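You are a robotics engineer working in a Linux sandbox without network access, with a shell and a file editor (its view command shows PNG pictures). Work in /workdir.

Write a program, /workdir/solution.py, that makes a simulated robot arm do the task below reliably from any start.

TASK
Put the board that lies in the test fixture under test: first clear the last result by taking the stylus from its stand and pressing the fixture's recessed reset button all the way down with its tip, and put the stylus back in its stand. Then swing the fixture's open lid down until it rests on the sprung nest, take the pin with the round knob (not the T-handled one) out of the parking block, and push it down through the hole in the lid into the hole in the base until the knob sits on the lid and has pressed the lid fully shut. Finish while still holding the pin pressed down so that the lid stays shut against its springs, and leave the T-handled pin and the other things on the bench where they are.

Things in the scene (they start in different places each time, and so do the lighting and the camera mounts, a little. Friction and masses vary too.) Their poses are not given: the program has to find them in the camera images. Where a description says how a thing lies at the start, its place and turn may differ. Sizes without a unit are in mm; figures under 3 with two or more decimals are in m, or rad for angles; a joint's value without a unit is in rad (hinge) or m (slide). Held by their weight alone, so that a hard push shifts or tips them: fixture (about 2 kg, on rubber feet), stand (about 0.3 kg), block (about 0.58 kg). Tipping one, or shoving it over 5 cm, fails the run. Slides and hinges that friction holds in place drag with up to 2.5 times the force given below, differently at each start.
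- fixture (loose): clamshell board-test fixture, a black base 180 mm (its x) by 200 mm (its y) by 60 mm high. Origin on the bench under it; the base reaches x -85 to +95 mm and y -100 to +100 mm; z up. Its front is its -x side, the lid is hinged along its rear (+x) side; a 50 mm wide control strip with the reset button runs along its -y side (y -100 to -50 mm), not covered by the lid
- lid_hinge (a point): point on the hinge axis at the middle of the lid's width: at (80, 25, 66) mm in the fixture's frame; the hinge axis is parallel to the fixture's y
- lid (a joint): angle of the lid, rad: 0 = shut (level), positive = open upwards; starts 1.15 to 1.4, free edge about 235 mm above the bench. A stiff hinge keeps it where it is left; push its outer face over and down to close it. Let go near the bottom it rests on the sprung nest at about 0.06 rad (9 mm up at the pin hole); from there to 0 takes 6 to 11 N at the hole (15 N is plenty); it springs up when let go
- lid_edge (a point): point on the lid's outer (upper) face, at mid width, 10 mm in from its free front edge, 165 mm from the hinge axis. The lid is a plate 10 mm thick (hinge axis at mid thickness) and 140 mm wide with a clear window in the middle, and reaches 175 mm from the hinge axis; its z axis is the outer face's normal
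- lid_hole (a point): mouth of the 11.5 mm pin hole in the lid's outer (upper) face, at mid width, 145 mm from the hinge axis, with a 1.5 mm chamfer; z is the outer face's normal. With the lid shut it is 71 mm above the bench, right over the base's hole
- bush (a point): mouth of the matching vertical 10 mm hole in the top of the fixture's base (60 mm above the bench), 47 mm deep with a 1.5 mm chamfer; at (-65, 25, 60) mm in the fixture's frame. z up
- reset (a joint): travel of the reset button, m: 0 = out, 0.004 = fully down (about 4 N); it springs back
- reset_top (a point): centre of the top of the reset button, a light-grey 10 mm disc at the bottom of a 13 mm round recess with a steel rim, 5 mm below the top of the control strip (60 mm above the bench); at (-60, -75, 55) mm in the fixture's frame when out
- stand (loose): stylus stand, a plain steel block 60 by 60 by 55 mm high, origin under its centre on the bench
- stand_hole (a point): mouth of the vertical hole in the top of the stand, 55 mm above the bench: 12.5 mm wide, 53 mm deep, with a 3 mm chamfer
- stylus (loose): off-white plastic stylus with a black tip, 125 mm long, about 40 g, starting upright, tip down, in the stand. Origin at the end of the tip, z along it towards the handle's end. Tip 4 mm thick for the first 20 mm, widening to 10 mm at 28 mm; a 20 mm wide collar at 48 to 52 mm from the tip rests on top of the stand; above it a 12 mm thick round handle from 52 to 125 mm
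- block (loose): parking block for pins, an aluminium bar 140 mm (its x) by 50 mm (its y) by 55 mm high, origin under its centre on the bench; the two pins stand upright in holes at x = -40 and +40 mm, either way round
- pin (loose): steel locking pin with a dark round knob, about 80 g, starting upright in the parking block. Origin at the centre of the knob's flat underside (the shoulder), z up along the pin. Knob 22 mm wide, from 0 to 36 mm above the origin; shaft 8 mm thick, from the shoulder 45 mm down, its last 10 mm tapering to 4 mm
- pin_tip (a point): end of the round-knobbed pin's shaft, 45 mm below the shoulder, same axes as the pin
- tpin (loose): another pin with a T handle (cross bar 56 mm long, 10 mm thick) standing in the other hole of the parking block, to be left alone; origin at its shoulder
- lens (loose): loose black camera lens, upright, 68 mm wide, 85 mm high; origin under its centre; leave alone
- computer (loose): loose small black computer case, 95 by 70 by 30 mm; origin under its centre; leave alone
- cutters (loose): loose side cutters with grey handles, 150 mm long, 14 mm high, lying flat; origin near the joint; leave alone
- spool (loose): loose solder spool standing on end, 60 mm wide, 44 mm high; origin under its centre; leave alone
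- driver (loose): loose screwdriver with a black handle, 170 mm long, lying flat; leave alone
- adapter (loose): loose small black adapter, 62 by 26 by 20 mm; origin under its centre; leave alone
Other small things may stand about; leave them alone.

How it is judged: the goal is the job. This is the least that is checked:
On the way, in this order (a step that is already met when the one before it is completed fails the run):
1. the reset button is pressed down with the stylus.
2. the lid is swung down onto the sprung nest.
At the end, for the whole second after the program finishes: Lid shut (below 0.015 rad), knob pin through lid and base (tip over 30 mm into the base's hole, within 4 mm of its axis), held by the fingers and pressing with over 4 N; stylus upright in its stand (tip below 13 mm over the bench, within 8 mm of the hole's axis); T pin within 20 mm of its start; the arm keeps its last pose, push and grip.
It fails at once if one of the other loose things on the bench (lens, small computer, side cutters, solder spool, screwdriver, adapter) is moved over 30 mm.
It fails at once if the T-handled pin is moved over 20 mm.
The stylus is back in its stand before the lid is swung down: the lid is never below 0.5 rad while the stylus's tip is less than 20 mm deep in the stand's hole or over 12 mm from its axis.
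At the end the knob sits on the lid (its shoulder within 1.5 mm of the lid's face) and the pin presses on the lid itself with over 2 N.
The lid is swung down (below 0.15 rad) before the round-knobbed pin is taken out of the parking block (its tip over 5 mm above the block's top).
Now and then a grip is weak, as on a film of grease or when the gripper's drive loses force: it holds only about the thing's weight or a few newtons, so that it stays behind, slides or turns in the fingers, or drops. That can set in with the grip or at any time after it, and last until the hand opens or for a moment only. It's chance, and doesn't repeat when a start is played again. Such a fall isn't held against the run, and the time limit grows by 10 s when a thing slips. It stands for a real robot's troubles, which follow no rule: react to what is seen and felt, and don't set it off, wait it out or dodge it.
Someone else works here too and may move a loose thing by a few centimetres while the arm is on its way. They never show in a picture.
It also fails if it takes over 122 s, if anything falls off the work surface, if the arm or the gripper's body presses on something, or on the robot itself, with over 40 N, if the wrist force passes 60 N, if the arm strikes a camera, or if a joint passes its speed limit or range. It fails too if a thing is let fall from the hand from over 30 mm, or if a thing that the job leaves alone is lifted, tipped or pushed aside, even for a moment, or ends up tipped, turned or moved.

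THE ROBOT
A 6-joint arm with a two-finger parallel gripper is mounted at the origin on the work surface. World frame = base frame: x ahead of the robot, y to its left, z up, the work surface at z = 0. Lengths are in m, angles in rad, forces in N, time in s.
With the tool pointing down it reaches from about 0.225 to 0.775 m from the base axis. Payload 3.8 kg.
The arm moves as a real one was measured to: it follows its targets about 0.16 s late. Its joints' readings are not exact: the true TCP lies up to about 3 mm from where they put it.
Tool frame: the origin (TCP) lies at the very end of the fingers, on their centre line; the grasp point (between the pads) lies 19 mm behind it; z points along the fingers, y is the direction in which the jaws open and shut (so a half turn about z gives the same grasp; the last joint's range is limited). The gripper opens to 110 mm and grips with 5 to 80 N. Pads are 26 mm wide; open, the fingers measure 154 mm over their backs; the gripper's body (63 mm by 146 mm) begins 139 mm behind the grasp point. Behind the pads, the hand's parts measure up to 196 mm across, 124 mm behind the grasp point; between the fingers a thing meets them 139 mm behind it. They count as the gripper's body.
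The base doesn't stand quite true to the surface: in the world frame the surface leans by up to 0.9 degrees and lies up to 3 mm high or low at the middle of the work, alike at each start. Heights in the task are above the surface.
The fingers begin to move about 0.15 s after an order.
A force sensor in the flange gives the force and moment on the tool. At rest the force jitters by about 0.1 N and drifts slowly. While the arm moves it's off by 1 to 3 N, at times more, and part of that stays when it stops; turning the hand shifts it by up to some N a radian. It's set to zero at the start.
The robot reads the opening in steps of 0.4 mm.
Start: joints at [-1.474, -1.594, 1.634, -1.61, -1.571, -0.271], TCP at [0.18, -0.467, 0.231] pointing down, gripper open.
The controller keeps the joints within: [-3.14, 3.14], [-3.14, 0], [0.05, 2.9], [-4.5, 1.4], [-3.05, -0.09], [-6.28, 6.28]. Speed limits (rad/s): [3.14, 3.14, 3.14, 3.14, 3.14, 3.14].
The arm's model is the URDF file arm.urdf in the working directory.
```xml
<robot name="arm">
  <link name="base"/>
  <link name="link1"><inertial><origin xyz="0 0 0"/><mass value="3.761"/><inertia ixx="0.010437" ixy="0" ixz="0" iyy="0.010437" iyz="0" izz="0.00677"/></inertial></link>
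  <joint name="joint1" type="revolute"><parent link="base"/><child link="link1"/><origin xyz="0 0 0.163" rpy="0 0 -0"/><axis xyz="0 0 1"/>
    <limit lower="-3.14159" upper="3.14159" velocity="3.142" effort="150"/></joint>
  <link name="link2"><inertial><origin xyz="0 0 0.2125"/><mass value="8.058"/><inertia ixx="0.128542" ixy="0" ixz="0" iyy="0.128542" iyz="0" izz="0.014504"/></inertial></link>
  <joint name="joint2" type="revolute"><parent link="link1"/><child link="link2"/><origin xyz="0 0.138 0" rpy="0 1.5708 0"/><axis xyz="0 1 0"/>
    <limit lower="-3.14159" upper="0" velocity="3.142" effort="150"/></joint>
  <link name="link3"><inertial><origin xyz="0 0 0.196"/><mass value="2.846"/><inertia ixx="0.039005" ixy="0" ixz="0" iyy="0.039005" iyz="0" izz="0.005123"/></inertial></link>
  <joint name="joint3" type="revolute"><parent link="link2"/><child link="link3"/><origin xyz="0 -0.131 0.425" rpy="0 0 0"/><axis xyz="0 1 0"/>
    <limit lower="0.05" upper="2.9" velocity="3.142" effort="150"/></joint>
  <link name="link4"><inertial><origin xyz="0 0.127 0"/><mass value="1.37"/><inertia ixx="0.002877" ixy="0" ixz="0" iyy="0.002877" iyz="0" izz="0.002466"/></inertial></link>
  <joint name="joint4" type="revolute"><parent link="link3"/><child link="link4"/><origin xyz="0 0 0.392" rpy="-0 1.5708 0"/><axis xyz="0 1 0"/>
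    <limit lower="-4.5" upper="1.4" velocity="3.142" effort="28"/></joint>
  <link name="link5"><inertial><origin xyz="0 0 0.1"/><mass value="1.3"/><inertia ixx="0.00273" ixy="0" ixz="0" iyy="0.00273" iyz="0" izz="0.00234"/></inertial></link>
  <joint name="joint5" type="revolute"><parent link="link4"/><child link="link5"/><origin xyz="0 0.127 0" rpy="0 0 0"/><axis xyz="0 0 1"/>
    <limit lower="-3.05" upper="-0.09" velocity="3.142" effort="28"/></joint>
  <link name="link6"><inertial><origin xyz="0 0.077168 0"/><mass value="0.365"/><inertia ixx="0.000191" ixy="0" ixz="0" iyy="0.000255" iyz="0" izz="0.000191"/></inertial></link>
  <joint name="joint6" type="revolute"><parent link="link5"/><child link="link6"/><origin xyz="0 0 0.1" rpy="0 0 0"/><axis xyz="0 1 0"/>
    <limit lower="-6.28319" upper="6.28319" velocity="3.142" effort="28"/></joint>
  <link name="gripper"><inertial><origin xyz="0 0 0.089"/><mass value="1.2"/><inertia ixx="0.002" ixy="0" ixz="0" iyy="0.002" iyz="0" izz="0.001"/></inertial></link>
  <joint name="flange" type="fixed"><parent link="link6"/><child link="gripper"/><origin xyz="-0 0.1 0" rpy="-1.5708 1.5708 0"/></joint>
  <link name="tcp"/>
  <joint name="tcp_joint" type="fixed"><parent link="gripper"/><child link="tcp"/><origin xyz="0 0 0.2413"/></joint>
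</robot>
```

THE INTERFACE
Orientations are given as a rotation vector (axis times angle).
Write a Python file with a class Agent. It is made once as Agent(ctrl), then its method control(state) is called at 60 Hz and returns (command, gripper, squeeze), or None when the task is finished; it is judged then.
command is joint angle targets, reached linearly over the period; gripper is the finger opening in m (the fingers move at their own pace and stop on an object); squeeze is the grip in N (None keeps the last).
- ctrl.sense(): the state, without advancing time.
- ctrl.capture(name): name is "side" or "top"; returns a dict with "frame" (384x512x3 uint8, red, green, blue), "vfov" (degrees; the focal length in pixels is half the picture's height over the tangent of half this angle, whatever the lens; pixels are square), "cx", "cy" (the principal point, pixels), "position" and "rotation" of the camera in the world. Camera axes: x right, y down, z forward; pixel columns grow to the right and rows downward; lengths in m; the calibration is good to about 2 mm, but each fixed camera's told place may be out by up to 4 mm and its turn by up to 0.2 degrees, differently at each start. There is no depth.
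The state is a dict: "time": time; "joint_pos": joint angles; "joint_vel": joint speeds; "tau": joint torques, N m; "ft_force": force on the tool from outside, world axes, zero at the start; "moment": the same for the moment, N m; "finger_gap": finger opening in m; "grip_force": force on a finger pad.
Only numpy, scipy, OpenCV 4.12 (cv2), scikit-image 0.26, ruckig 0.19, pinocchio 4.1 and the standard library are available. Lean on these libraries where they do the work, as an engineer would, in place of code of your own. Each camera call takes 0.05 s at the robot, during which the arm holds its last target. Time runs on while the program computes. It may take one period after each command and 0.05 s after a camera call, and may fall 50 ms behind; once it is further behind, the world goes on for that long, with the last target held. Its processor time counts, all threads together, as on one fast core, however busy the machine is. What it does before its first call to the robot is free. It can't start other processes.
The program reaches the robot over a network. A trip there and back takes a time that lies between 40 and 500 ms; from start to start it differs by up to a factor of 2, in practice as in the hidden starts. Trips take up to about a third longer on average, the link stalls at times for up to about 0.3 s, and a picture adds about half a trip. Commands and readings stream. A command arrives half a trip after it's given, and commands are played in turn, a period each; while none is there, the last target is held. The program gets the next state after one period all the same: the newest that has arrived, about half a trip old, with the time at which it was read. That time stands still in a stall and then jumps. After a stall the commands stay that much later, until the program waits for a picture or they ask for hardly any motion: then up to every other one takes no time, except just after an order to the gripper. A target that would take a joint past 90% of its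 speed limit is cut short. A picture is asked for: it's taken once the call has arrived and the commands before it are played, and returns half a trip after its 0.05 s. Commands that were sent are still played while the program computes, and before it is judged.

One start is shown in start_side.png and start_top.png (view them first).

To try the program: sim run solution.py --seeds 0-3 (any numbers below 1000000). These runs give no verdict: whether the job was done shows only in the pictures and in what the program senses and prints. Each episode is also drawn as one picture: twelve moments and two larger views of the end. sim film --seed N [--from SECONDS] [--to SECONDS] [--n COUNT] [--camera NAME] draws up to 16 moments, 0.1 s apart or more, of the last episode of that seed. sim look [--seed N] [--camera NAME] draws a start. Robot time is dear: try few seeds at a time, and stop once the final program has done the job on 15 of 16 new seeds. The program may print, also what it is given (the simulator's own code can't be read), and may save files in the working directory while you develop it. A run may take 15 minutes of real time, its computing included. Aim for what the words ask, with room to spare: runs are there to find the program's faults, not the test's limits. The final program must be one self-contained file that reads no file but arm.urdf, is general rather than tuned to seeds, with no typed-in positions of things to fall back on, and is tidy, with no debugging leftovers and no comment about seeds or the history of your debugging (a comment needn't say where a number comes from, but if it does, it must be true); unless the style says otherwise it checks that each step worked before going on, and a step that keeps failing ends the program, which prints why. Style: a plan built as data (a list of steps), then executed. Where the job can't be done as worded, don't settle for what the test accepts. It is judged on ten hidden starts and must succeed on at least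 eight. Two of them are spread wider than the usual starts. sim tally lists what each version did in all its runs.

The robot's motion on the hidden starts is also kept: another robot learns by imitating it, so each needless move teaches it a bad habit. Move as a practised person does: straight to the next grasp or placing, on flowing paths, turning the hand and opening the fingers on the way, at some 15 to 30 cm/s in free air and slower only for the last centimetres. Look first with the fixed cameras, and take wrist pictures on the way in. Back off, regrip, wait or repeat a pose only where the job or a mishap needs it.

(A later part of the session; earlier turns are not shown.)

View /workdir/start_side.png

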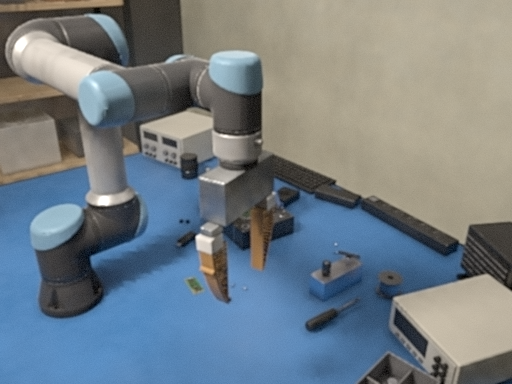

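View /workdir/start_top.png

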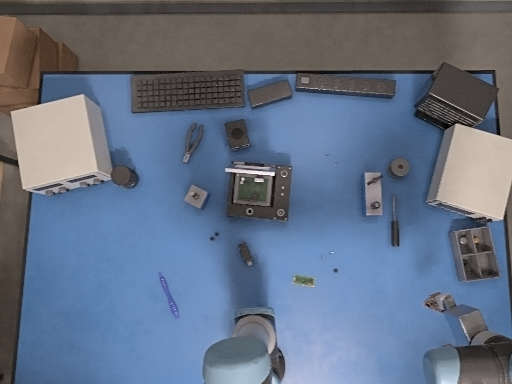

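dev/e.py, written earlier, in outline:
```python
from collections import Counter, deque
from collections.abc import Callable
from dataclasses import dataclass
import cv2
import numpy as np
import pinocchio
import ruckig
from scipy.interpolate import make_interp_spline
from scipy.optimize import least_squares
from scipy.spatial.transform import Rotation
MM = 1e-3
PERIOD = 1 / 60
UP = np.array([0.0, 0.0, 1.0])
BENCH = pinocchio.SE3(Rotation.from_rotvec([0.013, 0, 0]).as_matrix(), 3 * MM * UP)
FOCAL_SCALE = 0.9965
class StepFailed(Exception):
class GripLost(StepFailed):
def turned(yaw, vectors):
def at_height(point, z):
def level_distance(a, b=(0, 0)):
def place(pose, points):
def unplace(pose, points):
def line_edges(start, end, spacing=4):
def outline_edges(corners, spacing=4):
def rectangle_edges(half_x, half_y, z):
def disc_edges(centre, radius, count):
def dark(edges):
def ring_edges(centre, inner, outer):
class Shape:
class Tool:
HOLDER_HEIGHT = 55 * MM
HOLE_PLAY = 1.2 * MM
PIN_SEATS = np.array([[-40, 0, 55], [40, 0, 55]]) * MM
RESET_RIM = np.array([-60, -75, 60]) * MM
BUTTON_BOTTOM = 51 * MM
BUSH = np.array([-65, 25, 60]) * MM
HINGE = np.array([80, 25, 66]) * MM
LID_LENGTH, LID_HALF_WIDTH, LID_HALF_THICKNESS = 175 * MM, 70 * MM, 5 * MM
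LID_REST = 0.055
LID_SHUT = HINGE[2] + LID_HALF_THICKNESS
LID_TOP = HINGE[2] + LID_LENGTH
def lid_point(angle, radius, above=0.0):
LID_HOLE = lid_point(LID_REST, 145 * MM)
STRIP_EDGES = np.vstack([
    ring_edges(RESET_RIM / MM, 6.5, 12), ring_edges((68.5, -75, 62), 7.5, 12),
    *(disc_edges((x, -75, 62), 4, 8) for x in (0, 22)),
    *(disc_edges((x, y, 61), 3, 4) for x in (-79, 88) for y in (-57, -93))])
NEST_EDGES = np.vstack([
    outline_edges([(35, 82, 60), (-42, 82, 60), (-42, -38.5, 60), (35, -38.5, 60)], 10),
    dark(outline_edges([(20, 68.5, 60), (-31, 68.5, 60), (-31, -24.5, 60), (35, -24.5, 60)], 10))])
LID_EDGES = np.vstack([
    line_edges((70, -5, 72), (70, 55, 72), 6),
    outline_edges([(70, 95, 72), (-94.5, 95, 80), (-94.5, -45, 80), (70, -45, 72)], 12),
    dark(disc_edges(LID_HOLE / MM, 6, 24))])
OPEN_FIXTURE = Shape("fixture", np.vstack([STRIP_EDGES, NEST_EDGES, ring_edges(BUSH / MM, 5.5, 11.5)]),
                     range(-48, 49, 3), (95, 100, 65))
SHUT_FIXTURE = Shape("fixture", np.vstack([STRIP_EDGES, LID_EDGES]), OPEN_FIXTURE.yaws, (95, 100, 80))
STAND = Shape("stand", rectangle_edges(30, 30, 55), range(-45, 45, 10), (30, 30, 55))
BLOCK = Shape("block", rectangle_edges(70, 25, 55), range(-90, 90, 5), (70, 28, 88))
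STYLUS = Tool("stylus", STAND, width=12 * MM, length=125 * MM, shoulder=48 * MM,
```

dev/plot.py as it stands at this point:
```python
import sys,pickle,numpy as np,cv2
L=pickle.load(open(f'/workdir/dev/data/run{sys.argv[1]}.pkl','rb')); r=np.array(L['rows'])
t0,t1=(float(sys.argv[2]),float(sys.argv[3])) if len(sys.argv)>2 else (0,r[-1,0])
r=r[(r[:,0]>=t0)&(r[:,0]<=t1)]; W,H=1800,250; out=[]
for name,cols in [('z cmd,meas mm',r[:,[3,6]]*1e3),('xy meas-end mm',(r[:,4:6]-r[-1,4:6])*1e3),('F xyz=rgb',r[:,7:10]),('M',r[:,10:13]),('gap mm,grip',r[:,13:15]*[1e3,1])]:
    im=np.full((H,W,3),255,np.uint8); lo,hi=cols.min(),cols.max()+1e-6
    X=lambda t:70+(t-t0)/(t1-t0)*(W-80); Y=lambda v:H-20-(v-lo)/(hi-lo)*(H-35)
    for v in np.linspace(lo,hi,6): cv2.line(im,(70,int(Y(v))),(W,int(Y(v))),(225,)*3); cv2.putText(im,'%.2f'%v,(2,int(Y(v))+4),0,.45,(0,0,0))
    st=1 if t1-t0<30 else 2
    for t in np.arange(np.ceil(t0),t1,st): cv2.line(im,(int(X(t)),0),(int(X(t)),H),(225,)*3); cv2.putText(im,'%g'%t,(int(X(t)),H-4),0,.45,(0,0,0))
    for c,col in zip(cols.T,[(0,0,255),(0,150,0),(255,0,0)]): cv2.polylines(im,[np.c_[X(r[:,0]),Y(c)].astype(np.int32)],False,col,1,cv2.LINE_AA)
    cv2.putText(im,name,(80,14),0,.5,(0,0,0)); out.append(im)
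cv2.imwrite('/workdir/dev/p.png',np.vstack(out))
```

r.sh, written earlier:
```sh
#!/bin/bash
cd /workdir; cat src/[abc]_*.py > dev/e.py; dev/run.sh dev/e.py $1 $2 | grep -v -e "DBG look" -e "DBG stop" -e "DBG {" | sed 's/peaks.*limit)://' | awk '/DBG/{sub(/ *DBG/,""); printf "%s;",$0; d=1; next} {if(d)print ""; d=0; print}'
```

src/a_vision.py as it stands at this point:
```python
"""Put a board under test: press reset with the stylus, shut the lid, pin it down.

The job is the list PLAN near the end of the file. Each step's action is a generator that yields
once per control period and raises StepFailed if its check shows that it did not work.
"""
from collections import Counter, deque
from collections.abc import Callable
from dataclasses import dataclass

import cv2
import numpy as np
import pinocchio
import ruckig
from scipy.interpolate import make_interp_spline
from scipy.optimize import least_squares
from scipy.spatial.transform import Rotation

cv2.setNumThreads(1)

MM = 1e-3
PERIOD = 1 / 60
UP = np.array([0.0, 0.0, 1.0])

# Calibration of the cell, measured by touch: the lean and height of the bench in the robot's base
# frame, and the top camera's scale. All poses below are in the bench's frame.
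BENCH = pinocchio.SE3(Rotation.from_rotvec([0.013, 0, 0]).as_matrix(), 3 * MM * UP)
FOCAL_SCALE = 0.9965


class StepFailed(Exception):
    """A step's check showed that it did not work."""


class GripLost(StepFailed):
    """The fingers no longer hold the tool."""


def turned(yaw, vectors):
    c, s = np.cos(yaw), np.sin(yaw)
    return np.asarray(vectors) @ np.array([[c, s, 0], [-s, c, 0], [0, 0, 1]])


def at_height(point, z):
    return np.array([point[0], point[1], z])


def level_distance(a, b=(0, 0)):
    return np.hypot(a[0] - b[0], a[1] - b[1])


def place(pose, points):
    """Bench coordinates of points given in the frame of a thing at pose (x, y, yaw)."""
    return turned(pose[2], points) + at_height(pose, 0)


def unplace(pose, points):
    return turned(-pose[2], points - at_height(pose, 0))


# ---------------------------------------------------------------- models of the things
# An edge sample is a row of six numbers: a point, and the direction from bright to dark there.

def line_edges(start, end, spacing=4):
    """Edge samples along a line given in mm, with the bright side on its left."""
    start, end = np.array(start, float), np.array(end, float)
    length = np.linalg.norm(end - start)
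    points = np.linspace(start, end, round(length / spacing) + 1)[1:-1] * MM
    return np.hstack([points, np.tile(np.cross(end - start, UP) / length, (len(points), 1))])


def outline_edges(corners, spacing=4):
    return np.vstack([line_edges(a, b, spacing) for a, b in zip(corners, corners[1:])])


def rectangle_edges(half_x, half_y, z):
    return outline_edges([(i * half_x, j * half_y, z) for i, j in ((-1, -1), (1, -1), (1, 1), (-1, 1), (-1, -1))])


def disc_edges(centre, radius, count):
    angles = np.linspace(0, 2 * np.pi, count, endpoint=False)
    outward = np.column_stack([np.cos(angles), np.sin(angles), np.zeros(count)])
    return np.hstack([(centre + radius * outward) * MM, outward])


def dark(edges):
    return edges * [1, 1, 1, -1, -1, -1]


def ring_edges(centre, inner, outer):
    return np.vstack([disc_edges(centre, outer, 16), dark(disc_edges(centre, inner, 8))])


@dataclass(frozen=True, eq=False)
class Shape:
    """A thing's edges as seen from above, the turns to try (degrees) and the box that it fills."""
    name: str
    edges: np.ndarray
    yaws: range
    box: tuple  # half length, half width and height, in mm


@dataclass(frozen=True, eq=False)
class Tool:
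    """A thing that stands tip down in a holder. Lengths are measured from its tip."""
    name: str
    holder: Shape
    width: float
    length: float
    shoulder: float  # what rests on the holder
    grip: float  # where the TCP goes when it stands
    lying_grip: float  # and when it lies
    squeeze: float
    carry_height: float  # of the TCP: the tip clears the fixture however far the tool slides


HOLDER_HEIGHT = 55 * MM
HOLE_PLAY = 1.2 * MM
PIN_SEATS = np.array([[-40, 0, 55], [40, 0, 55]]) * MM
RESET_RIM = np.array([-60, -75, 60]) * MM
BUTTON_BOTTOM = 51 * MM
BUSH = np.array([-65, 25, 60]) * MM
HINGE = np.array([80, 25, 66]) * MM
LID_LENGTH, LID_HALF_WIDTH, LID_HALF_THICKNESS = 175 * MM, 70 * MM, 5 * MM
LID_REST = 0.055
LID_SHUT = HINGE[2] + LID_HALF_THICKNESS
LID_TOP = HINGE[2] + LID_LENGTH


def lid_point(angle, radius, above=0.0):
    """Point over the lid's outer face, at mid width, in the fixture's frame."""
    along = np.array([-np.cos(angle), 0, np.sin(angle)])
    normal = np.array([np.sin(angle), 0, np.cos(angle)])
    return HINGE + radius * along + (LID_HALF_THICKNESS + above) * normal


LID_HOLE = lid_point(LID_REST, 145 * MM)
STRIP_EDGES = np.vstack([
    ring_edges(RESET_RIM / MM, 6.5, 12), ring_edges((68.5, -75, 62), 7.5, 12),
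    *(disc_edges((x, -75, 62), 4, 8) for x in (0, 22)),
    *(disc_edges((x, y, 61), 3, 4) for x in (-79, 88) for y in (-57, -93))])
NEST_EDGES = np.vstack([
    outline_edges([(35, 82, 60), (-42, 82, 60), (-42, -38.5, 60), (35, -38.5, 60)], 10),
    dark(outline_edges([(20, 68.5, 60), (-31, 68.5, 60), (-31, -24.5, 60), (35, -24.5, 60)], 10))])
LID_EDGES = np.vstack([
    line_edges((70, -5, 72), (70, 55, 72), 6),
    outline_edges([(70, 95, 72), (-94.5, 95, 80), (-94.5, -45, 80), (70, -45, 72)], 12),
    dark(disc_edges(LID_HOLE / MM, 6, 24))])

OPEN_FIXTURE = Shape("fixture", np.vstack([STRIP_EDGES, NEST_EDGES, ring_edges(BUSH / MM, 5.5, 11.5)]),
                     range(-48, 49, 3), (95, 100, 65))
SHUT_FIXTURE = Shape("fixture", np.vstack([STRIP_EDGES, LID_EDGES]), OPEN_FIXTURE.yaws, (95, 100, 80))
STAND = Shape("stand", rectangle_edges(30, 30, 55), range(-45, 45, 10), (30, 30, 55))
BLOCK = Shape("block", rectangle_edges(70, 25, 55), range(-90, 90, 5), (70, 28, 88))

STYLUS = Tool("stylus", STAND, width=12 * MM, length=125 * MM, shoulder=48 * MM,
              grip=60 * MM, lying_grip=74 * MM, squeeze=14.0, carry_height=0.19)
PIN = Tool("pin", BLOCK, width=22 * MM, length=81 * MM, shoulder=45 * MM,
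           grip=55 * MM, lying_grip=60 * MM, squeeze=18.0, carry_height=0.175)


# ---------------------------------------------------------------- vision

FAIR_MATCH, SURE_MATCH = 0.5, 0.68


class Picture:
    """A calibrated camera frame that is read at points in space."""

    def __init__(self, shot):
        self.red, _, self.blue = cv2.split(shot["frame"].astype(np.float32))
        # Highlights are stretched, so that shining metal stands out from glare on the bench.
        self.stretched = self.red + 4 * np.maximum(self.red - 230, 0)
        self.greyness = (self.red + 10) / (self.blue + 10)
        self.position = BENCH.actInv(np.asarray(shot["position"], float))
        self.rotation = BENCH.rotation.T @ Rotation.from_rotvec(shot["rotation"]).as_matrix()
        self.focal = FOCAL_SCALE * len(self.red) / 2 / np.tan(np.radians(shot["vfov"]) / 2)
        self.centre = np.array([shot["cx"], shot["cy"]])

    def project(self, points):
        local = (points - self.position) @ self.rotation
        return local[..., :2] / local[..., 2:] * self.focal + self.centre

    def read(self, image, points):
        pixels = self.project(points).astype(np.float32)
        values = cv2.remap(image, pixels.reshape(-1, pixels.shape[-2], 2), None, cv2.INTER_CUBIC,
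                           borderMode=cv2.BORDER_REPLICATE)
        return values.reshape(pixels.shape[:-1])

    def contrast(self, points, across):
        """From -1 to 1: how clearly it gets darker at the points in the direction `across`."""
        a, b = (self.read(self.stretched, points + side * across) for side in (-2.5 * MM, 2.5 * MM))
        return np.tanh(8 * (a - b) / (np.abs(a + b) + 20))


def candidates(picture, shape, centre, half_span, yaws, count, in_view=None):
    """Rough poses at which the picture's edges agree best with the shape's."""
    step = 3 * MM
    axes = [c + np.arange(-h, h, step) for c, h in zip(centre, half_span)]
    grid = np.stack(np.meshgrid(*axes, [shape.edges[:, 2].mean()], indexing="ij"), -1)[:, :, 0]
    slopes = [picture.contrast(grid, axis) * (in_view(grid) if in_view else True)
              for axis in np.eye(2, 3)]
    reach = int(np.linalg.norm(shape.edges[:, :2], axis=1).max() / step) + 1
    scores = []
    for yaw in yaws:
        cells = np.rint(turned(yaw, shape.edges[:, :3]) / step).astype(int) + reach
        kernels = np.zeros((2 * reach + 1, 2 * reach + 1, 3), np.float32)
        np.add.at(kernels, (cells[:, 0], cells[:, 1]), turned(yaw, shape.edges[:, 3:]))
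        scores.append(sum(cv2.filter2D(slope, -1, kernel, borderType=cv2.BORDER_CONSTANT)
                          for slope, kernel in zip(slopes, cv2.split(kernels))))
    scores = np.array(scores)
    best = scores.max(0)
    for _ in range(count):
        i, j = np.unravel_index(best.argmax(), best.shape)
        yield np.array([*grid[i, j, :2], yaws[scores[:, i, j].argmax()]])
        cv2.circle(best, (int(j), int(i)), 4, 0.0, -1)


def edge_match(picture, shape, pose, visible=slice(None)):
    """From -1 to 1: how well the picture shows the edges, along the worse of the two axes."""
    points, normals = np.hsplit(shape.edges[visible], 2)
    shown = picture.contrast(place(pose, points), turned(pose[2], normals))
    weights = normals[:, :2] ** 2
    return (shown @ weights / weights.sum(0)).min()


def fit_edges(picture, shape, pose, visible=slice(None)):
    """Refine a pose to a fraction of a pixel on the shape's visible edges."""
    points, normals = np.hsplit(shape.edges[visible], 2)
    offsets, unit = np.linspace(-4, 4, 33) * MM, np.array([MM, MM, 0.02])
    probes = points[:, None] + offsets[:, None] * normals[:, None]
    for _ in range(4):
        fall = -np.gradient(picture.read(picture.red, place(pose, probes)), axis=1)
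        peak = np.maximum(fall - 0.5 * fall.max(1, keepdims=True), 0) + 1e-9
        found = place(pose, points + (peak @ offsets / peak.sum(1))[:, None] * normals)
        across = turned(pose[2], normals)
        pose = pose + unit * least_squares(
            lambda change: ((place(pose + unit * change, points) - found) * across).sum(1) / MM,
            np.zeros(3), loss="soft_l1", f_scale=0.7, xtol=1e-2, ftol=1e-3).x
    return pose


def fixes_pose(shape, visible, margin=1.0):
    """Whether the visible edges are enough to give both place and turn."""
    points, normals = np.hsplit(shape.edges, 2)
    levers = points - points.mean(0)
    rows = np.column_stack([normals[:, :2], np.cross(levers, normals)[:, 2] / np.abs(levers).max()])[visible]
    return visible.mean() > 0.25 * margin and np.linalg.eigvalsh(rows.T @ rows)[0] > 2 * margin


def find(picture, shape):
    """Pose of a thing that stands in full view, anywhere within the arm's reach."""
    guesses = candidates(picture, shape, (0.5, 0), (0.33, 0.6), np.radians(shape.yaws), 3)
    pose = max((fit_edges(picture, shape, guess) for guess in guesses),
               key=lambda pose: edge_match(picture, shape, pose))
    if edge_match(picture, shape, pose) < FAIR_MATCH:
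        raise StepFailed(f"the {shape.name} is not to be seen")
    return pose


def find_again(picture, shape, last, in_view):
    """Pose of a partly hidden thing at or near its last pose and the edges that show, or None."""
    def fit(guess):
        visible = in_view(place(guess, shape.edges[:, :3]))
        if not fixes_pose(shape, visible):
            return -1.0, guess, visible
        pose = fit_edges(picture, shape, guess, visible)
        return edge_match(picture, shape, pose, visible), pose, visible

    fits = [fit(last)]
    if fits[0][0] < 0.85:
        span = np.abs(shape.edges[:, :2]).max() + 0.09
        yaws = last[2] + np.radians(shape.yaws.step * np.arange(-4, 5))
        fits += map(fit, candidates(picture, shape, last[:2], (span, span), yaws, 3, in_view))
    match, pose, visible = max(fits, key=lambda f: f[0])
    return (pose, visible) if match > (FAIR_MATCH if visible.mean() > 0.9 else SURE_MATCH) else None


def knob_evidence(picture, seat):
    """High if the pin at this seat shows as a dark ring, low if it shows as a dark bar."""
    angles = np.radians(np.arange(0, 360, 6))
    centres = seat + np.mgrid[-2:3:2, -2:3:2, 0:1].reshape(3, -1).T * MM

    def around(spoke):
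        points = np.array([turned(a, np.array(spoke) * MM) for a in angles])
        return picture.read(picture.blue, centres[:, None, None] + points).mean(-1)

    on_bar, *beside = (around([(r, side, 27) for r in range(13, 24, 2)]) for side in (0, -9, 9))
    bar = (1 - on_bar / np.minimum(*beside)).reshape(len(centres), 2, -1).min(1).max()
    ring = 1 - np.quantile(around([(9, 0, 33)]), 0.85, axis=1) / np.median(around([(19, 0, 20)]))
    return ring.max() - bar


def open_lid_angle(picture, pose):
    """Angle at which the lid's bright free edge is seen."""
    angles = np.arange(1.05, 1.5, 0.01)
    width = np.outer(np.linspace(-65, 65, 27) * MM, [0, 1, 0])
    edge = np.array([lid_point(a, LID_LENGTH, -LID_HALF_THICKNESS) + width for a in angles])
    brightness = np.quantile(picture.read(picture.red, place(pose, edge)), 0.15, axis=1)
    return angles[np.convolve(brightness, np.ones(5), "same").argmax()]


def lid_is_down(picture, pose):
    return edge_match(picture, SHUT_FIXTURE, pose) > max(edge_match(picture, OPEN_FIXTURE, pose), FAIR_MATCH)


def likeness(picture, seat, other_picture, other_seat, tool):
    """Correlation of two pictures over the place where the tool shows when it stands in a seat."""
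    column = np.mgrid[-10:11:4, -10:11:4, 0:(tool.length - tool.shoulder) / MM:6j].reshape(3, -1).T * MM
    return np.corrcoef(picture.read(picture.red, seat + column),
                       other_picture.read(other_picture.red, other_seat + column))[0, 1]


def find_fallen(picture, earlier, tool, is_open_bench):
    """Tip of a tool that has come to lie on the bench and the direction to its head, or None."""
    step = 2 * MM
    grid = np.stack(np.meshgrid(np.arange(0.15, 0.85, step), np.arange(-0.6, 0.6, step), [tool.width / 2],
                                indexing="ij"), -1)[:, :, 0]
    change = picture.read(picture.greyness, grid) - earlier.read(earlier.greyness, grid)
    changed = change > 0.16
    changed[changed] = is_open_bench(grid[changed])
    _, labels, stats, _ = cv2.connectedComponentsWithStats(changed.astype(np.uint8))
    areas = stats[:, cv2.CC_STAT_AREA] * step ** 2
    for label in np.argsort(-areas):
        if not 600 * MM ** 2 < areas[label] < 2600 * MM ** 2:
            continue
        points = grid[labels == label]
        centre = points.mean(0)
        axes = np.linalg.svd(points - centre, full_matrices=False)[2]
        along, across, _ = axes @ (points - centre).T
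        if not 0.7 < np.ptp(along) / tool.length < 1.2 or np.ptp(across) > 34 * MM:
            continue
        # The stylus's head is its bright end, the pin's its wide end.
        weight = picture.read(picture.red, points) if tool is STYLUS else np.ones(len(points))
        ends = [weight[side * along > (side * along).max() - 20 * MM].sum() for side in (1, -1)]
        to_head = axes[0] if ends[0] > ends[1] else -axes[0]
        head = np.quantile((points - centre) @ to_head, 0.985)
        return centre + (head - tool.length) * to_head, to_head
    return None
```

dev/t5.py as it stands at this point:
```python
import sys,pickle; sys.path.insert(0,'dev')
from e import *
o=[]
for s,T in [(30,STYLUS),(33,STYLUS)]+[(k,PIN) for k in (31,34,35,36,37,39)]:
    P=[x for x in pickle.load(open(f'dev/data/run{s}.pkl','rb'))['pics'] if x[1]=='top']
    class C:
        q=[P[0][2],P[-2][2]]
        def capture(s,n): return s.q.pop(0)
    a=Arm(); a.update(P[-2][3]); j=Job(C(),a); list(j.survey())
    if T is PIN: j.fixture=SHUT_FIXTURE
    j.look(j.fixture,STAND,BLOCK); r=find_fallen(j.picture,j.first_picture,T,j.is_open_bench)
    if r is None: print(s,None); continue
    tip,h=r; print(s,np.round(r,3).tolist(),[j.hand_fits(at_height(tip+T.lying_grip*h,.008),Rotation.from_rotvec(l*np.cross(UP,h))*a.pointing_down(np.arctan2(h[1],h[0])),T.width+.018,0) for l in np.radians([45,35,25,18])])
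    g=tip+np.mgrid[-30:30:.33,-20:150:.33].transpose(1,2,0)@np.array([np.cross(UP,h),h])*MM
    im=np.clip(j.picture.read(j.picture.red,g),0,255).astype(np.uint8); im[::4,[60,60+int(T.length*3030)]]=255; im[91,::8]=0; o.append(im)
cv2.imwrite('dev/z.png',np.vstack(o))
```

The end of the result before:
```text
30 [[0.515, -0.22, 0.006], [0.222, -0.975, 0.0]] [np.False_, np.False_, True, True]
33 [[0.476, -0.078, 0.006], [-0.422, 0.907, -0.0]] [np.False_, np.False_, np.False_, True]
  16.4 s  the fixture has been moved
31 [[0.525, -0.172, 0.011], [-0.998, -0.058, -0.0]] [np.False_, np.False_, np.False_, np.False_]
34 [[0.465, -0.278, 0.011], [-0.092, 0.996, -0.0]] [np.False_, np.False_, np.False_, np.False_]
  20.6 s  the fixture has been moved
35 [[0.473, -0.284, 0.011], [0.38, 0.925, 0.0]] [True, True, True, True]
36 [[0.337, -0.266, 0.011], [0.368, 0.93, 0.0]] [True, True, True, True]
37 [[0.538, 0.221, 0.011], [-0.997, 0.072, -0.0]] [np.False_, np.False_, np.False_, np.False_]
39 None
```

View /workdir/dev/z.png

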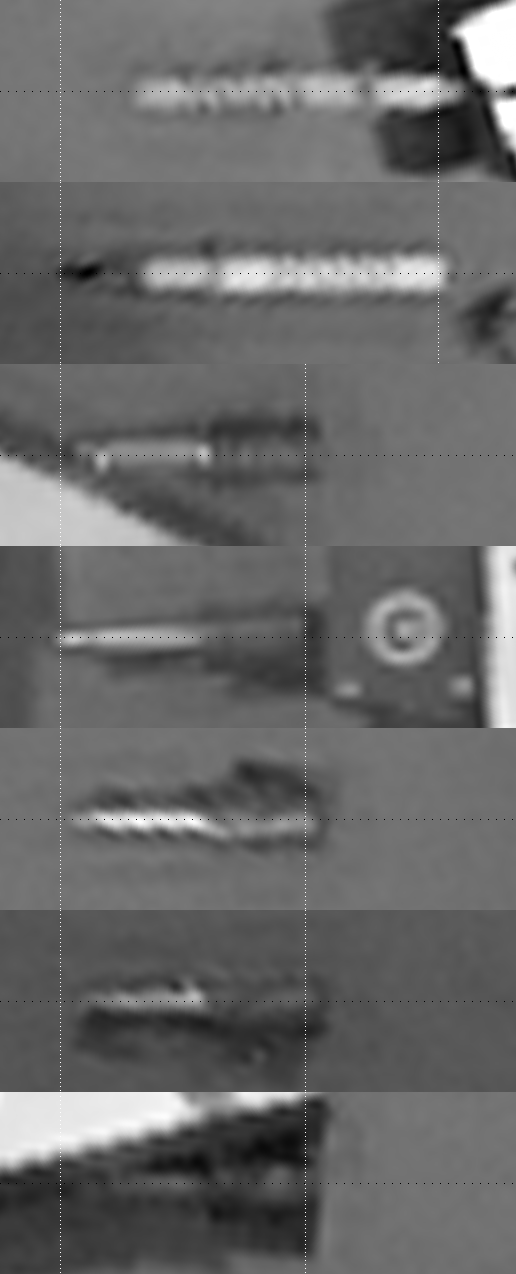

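```bash
cd /workdir; python3 - <<'E'
s=open('src/a_vision.py').read()
s=s.replace('''        to_head = axes[0] if ends[0] > ends[1] else -axes[0]
        head = np.quantile((points - centre) @ to_head, 0.985)
        return centre + (head - tool.length) * to_head, to_head
''','''        if max(ends) > 1.35 * min(ends):
            to_head = axes[0] if ends[0] > ends[1] else -axes[0]
            return centre + (((points - centre) @ to_head).max() - tool.length) * to_head, to_head
''').replace("change > 0.16","change > 0.12").replace("< 2600","< 3000")
open('src/a_vision.py','w').write(s)
E
cat src/[abc]_*.py > dev/e.py; python3 dev/t5.py | grep -v DBG; dev/r.sh 32,33,35,36,38,39 dev/drop.py;  cat > dev/last.py <<'E'
import pickle,numpy as np,cv2,sys
o=[]
for s in sys.argv[1:]:
    P=[x for x in pickle.load(open(f'dev/data/run{s}.pkl','rb'))['pics'] if x[1]=='top']
    a=cv2.resize(P[-1][2]['frame'][125:285,100:410,::-1],None,fx=2.5,fy=2.5,interpolation=cv2.INTER_CUBIC); cv2.putText(a,str(s),(5,20),0,.7,(0,255,255),2); o.append(a)
if len(o)%2: o.append(o[0]*0)
cv2.imwrite('dev/z.png',np.vstack([np.hstack(o[i:i+2]) for i in range(0,len(o),2)]))
E
python3 dev/last.py 32 33 35 36 38 39
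```

View /workdir/dev/z.png

```text
30 None
33 [[0.475, -0.076, 0.006], [-0.418, 0.908, -0.0]] [np.False_, np.False_, np.False_, True]
  16.4 s  the fixture has been moved
31 [[0.523, -0.171, 0.011], [-0.996, -0.086, -0.0]] [np.False_, np.False_, np.False_, np.False_]
34 [[0.465, -0.275, 0.011], [-0.084, 0.996, 0.0]] [np.False_, np.False_, np.False_, np.False_]
  20.6 s  the fixture has been moved
35 [[0.474, -0.281, 0.011], [0.38, 0.925, 0.0]] [True, True, True, True]
36 [[0.338, -0.263, 0.011], [0.367, 0.93, 0.0]] [True, True, True, True]
37 [[0.536, 0.219, 0.011], [-0.997, 0.083, -0.0]] [np.False_, np.False_, np.False_, np.False_]
39 [[0.48, -0.195, 0.011], [0.207, 0.978, 0.0]] [np.False_, True, True, True]
seed 32: ran (65.48 s, 1.03 s of it while the program computed)
   {'wrist_N': 15.77, 'joint_speed': 0.52}
    TEST drop stylus 106
 shove [-1.   7.8] bias [ 1.6 -9. ];
       8.4 s  the grip on the stylus gave way; it may have slid
       9.1 s  'press reset' failed: the stylus slipped out of the fingers
      10.7 s  'pick up the stylus if it fell' failed: the stylus is to be seen neither in its stand nor on the bench
      11.3 s  'pick up the stylus if it fell' failed: the stylus is to be seen neither in its stand nor on the bench
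      11.9 s  'pick up the stylus if it fell' failed: the stylus is to be seen neither in its stand nor on the bench
 bench 45.0 [ 0.1 -0.1 -0.6] [0.423 0.005 0.   ] [-0.12  0.99 -0.  ]; put 5.3 45.8;
      26.6 s  the stylus did not go into its hole
      27.3 s  no clear view of the stand; standing back
 put 5.3 45.7;
      33.7 s  the stylus did not go into its hole
 put 5.7 45.8;
      36.4 s  the stylus did not go into its hole
      37.1 s  no clear view of the stand; standing back
 put 0.3 1.5; shove [ 0.2 -4. ] bias [ 0.7 -3.9]; press -9.1 1.46; put 0.9 1.3;
seed 33: ran (14.81 s, 0.9 s of it while the program computed)
   {'wrist_N': 1.35, 'joint_speed': 0.24}
    TEST drop stylus 94
       8.6 s  the grip on the stylus gave way; it may have slid
 shove [0.1 0.1] bias [-0.  -0.1];
       9.3 s  'press reset' failed: the stylus slipped out of the fingers
      10.9 s  'pick up the stylus if it fell' failed: the stylus lies where the hand cannot get at it
      11.5 s  'pick up the stylus if it fell' failed: the stylus lies where the hand cannot get at it
      12.2 s  'pick up the stylus if it fell' failed: the stylus lies where the hand cannot get at it
      12.8 s  giving up, 'pick up the stylus if it fell' failed 4 times: the stylus lies where the hand cannot get at it
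seed 35: ran (55.46 s, 0.85 s of it while the program computed)
   {'wrist_N': 26.37, 'joint_speed': 0.51}; upsets: ['fixture was moved 22 mm at 4.3 s']
    TEST drop pin 109
       3.9 s  no clear view of the fixture; standing back
       5.6 s  the fixture has been moved
 lid 6.9; shove [0.3 0.2] bias [ 0.  -0.1];
      17.8 s  'insert the pin' failed: the pin slipped out of the fingers
 bench 45.0 [ 0.1 -0.1  0.1] [ 0.499 -0.239  0.   ] [0.25 0.97 0.  ]; put 0.6 1.5;
      37.8 s  no clear view of the block; standing back
      39.7 s  'take the pin' failed: the block is not to be seen
 shove [0.3 0. ] bias [ 0. -0.]; pin 1.0 [-1.1 -1.2] [-1.6 -0.6]; shut 25.5 travel 9.5 z 9.5 [-10.    1.3] 1.92;
seed 36: ran (59.43 s, 0.68 s of it while the program computed)
   {'wrist_N': 30.94, 'joint_speed': 0.54}
    TEST drop pin 67
 lid 7.7;
      14.0 s  the grip on the pin gave way; it may have slid
      14.4 s  'insert the pin' failed: the pin slipped out of the fingers
 bench 45.0 [ 0.1 -0.1 -0.9] [ 0.362 -0.21   0.   ] [0.39 0.92 0.  ]; put 5.3 38.7;
      29.5 s  the pin did not go into its hole
 put 5.2 38.4;
      32.3 s  the pin did not go into its hole
 put 5.8 38.4;
      35.3 s  the pin did not go into its hole
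 put 5.3 37.9;
      38.4 s  the pin did not go into its hole
 put 6.1 37.8;
      41.4 s  the pin did not go into its hole
 put 1.1 1.4; shove [-0.3 -1.7] bias [0.1 1.4]; pin -0.6 [-0.  0.] [-0.1  0.2]; shut 19.6 travel 6.5 z 10.8 [-6.4  0.3] 1.36;
seed 38: ran (31.87 s, 0.72 s of it while the program computed)
   {'wrist_N': 15.64, 'joint_speed': 0.29}; upsets: ['fixture was moved 34 mm at 4.1 s']
    TEST drop stylus 55
       9.3 s  the grip on the stylus gave way; it may have slid
       9.7 s  'press reset' failed: the stylus slipped out of the fingers
      11.7 s  the fixture has been moved
 shove [ 0.1 -0.2] bias [-0.1  0.2]; press -1.5 2.83; put 0.1 1.0;
seed 39: ran (55.88 s, 0.62 s of it while the program computed)
   {'wrist_N': 26.61, 'joint_speed': 0.52}
    TEST drop pin 92
 lid 7.1;
      14.2 s  the grip on the pin gave way; it may have slid
      14.6 s  'insert the pin' failed: the pin slipped out of the fingers
 bench 35.0 [ 0.1 -0.1 -0.3] [ 0.49  -0.138  0.   ] [0.2  0.98 0.  ]; put 5.8 38.4;
      30.2 s  the pin did not go into its hole
 put 5.2 38.1;
      33.3 s  the pin did not go into its hole
 put 5.9 38.0;
      36.3 s  the pin did not go into its hole
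 put 0.5 1.4; shove [-0.8 -1.3] bias [0.7 1.2]; pin 1.5 [-0.  0.] [-0.4 -0.1]; shut 25.7 travel 9.7 z 9.8 [-7.2  0.6] 1.88;
6 run
```

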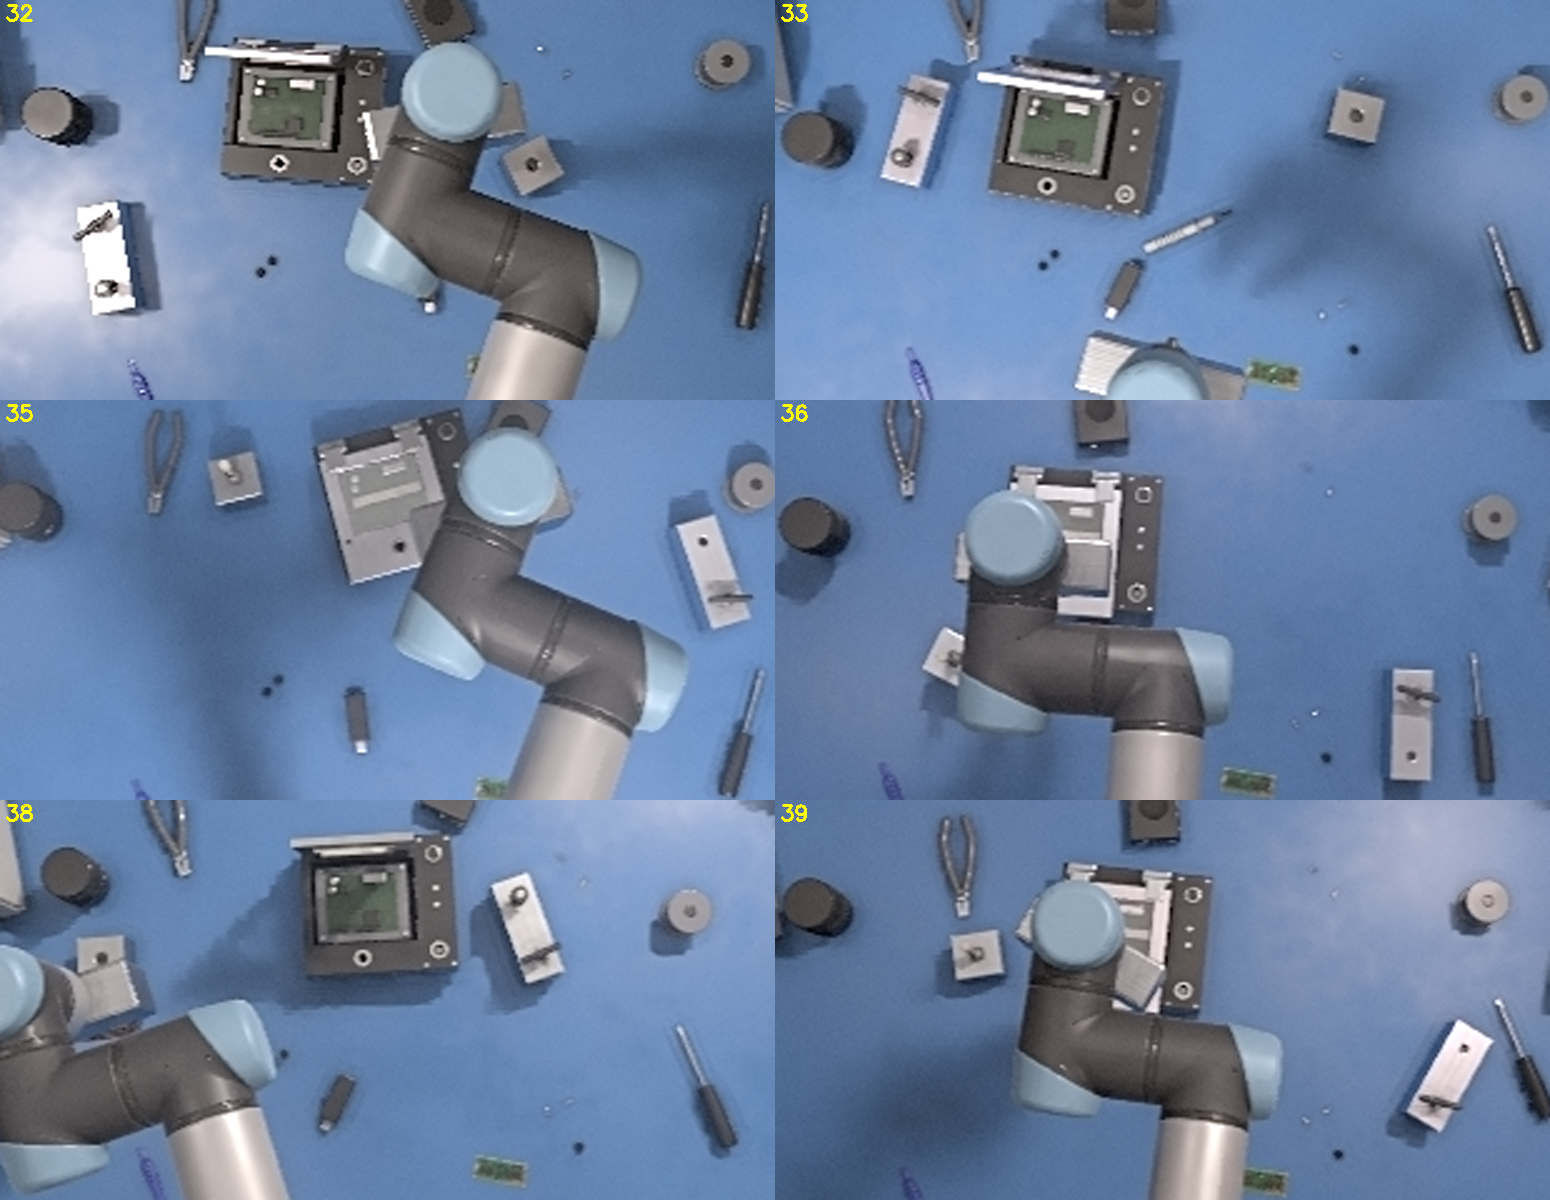

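```bash
cd /workdir; cat > dev/t6.py <<'E'
import sys,pickle; sys.path.insert(0,'dev')
from e import *
arm=Arm(); o=[]
for s,t,sh in [(9,11.8,OPEN_FIXTURE),(35,3.9,OPEN_FIXTURE),(35,37.8,BLOCK),(35,39.7,BLOCK),(32,27.3,STAND),(32,48,STAND)]:
    P=[x for x in pickle.load(open(f'dev/data/run{s}.pkl','rb'))['pics'] if x[1]=='top']
    x=next(x for x in P if x[0]>t); p=Picture(x[2]); q=find(Picture(P[0][2]),sh)
    pts=place(q,sh.edges[:,:3]); v=arm.in_view(p.position,pts,x[3]['joint_pos']); print(s,x[0],v.mean(),fixes_pose(sh,v))
    im=cv2.resize(x[2]['frame'][...,::-1],None,fx=4,fy=4)
    for u,k in zip(p.project(pts),v): cv2.circle(im,tuple((u*4+2).astype(int).tolist()),1,(0,255,0) if k else (0,0,255),-1)
    o.append(cv2.getRectSubPix(im,(520,520),tuple(p.project(pts).mean(0)*4)))
cv2.imwrite('dev/z.png',np.vstack([np.hstack(o[:3]),np.hstack(o[3:])]))
E
python3 dev/t6.py; python3 dev/plot.py 32 4.5 7.5; cp dev/p.png dev/p1.png;  python3 dev/plot.py 32 49 60; python3 -c "
import cv2,numpy as np
cv2.imwrite('dev/p.png',np.vstack([cv2.imread('dev/p1.png')[500:],cv2.imread('dev/p.png')[500:]]))"
```

View /workdir/dev/z.png

View /workdir/dev/p.png

```text
9 12.1583 0.35374149659863946 True
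35 4.525 0.36054421768707484 True
35 38.2917 0.0 False
35 40.2417 0.4666666666666667 False
32 27.8583 0.8035714285714286 True
32 48.7 0.42857142857142855 True
```

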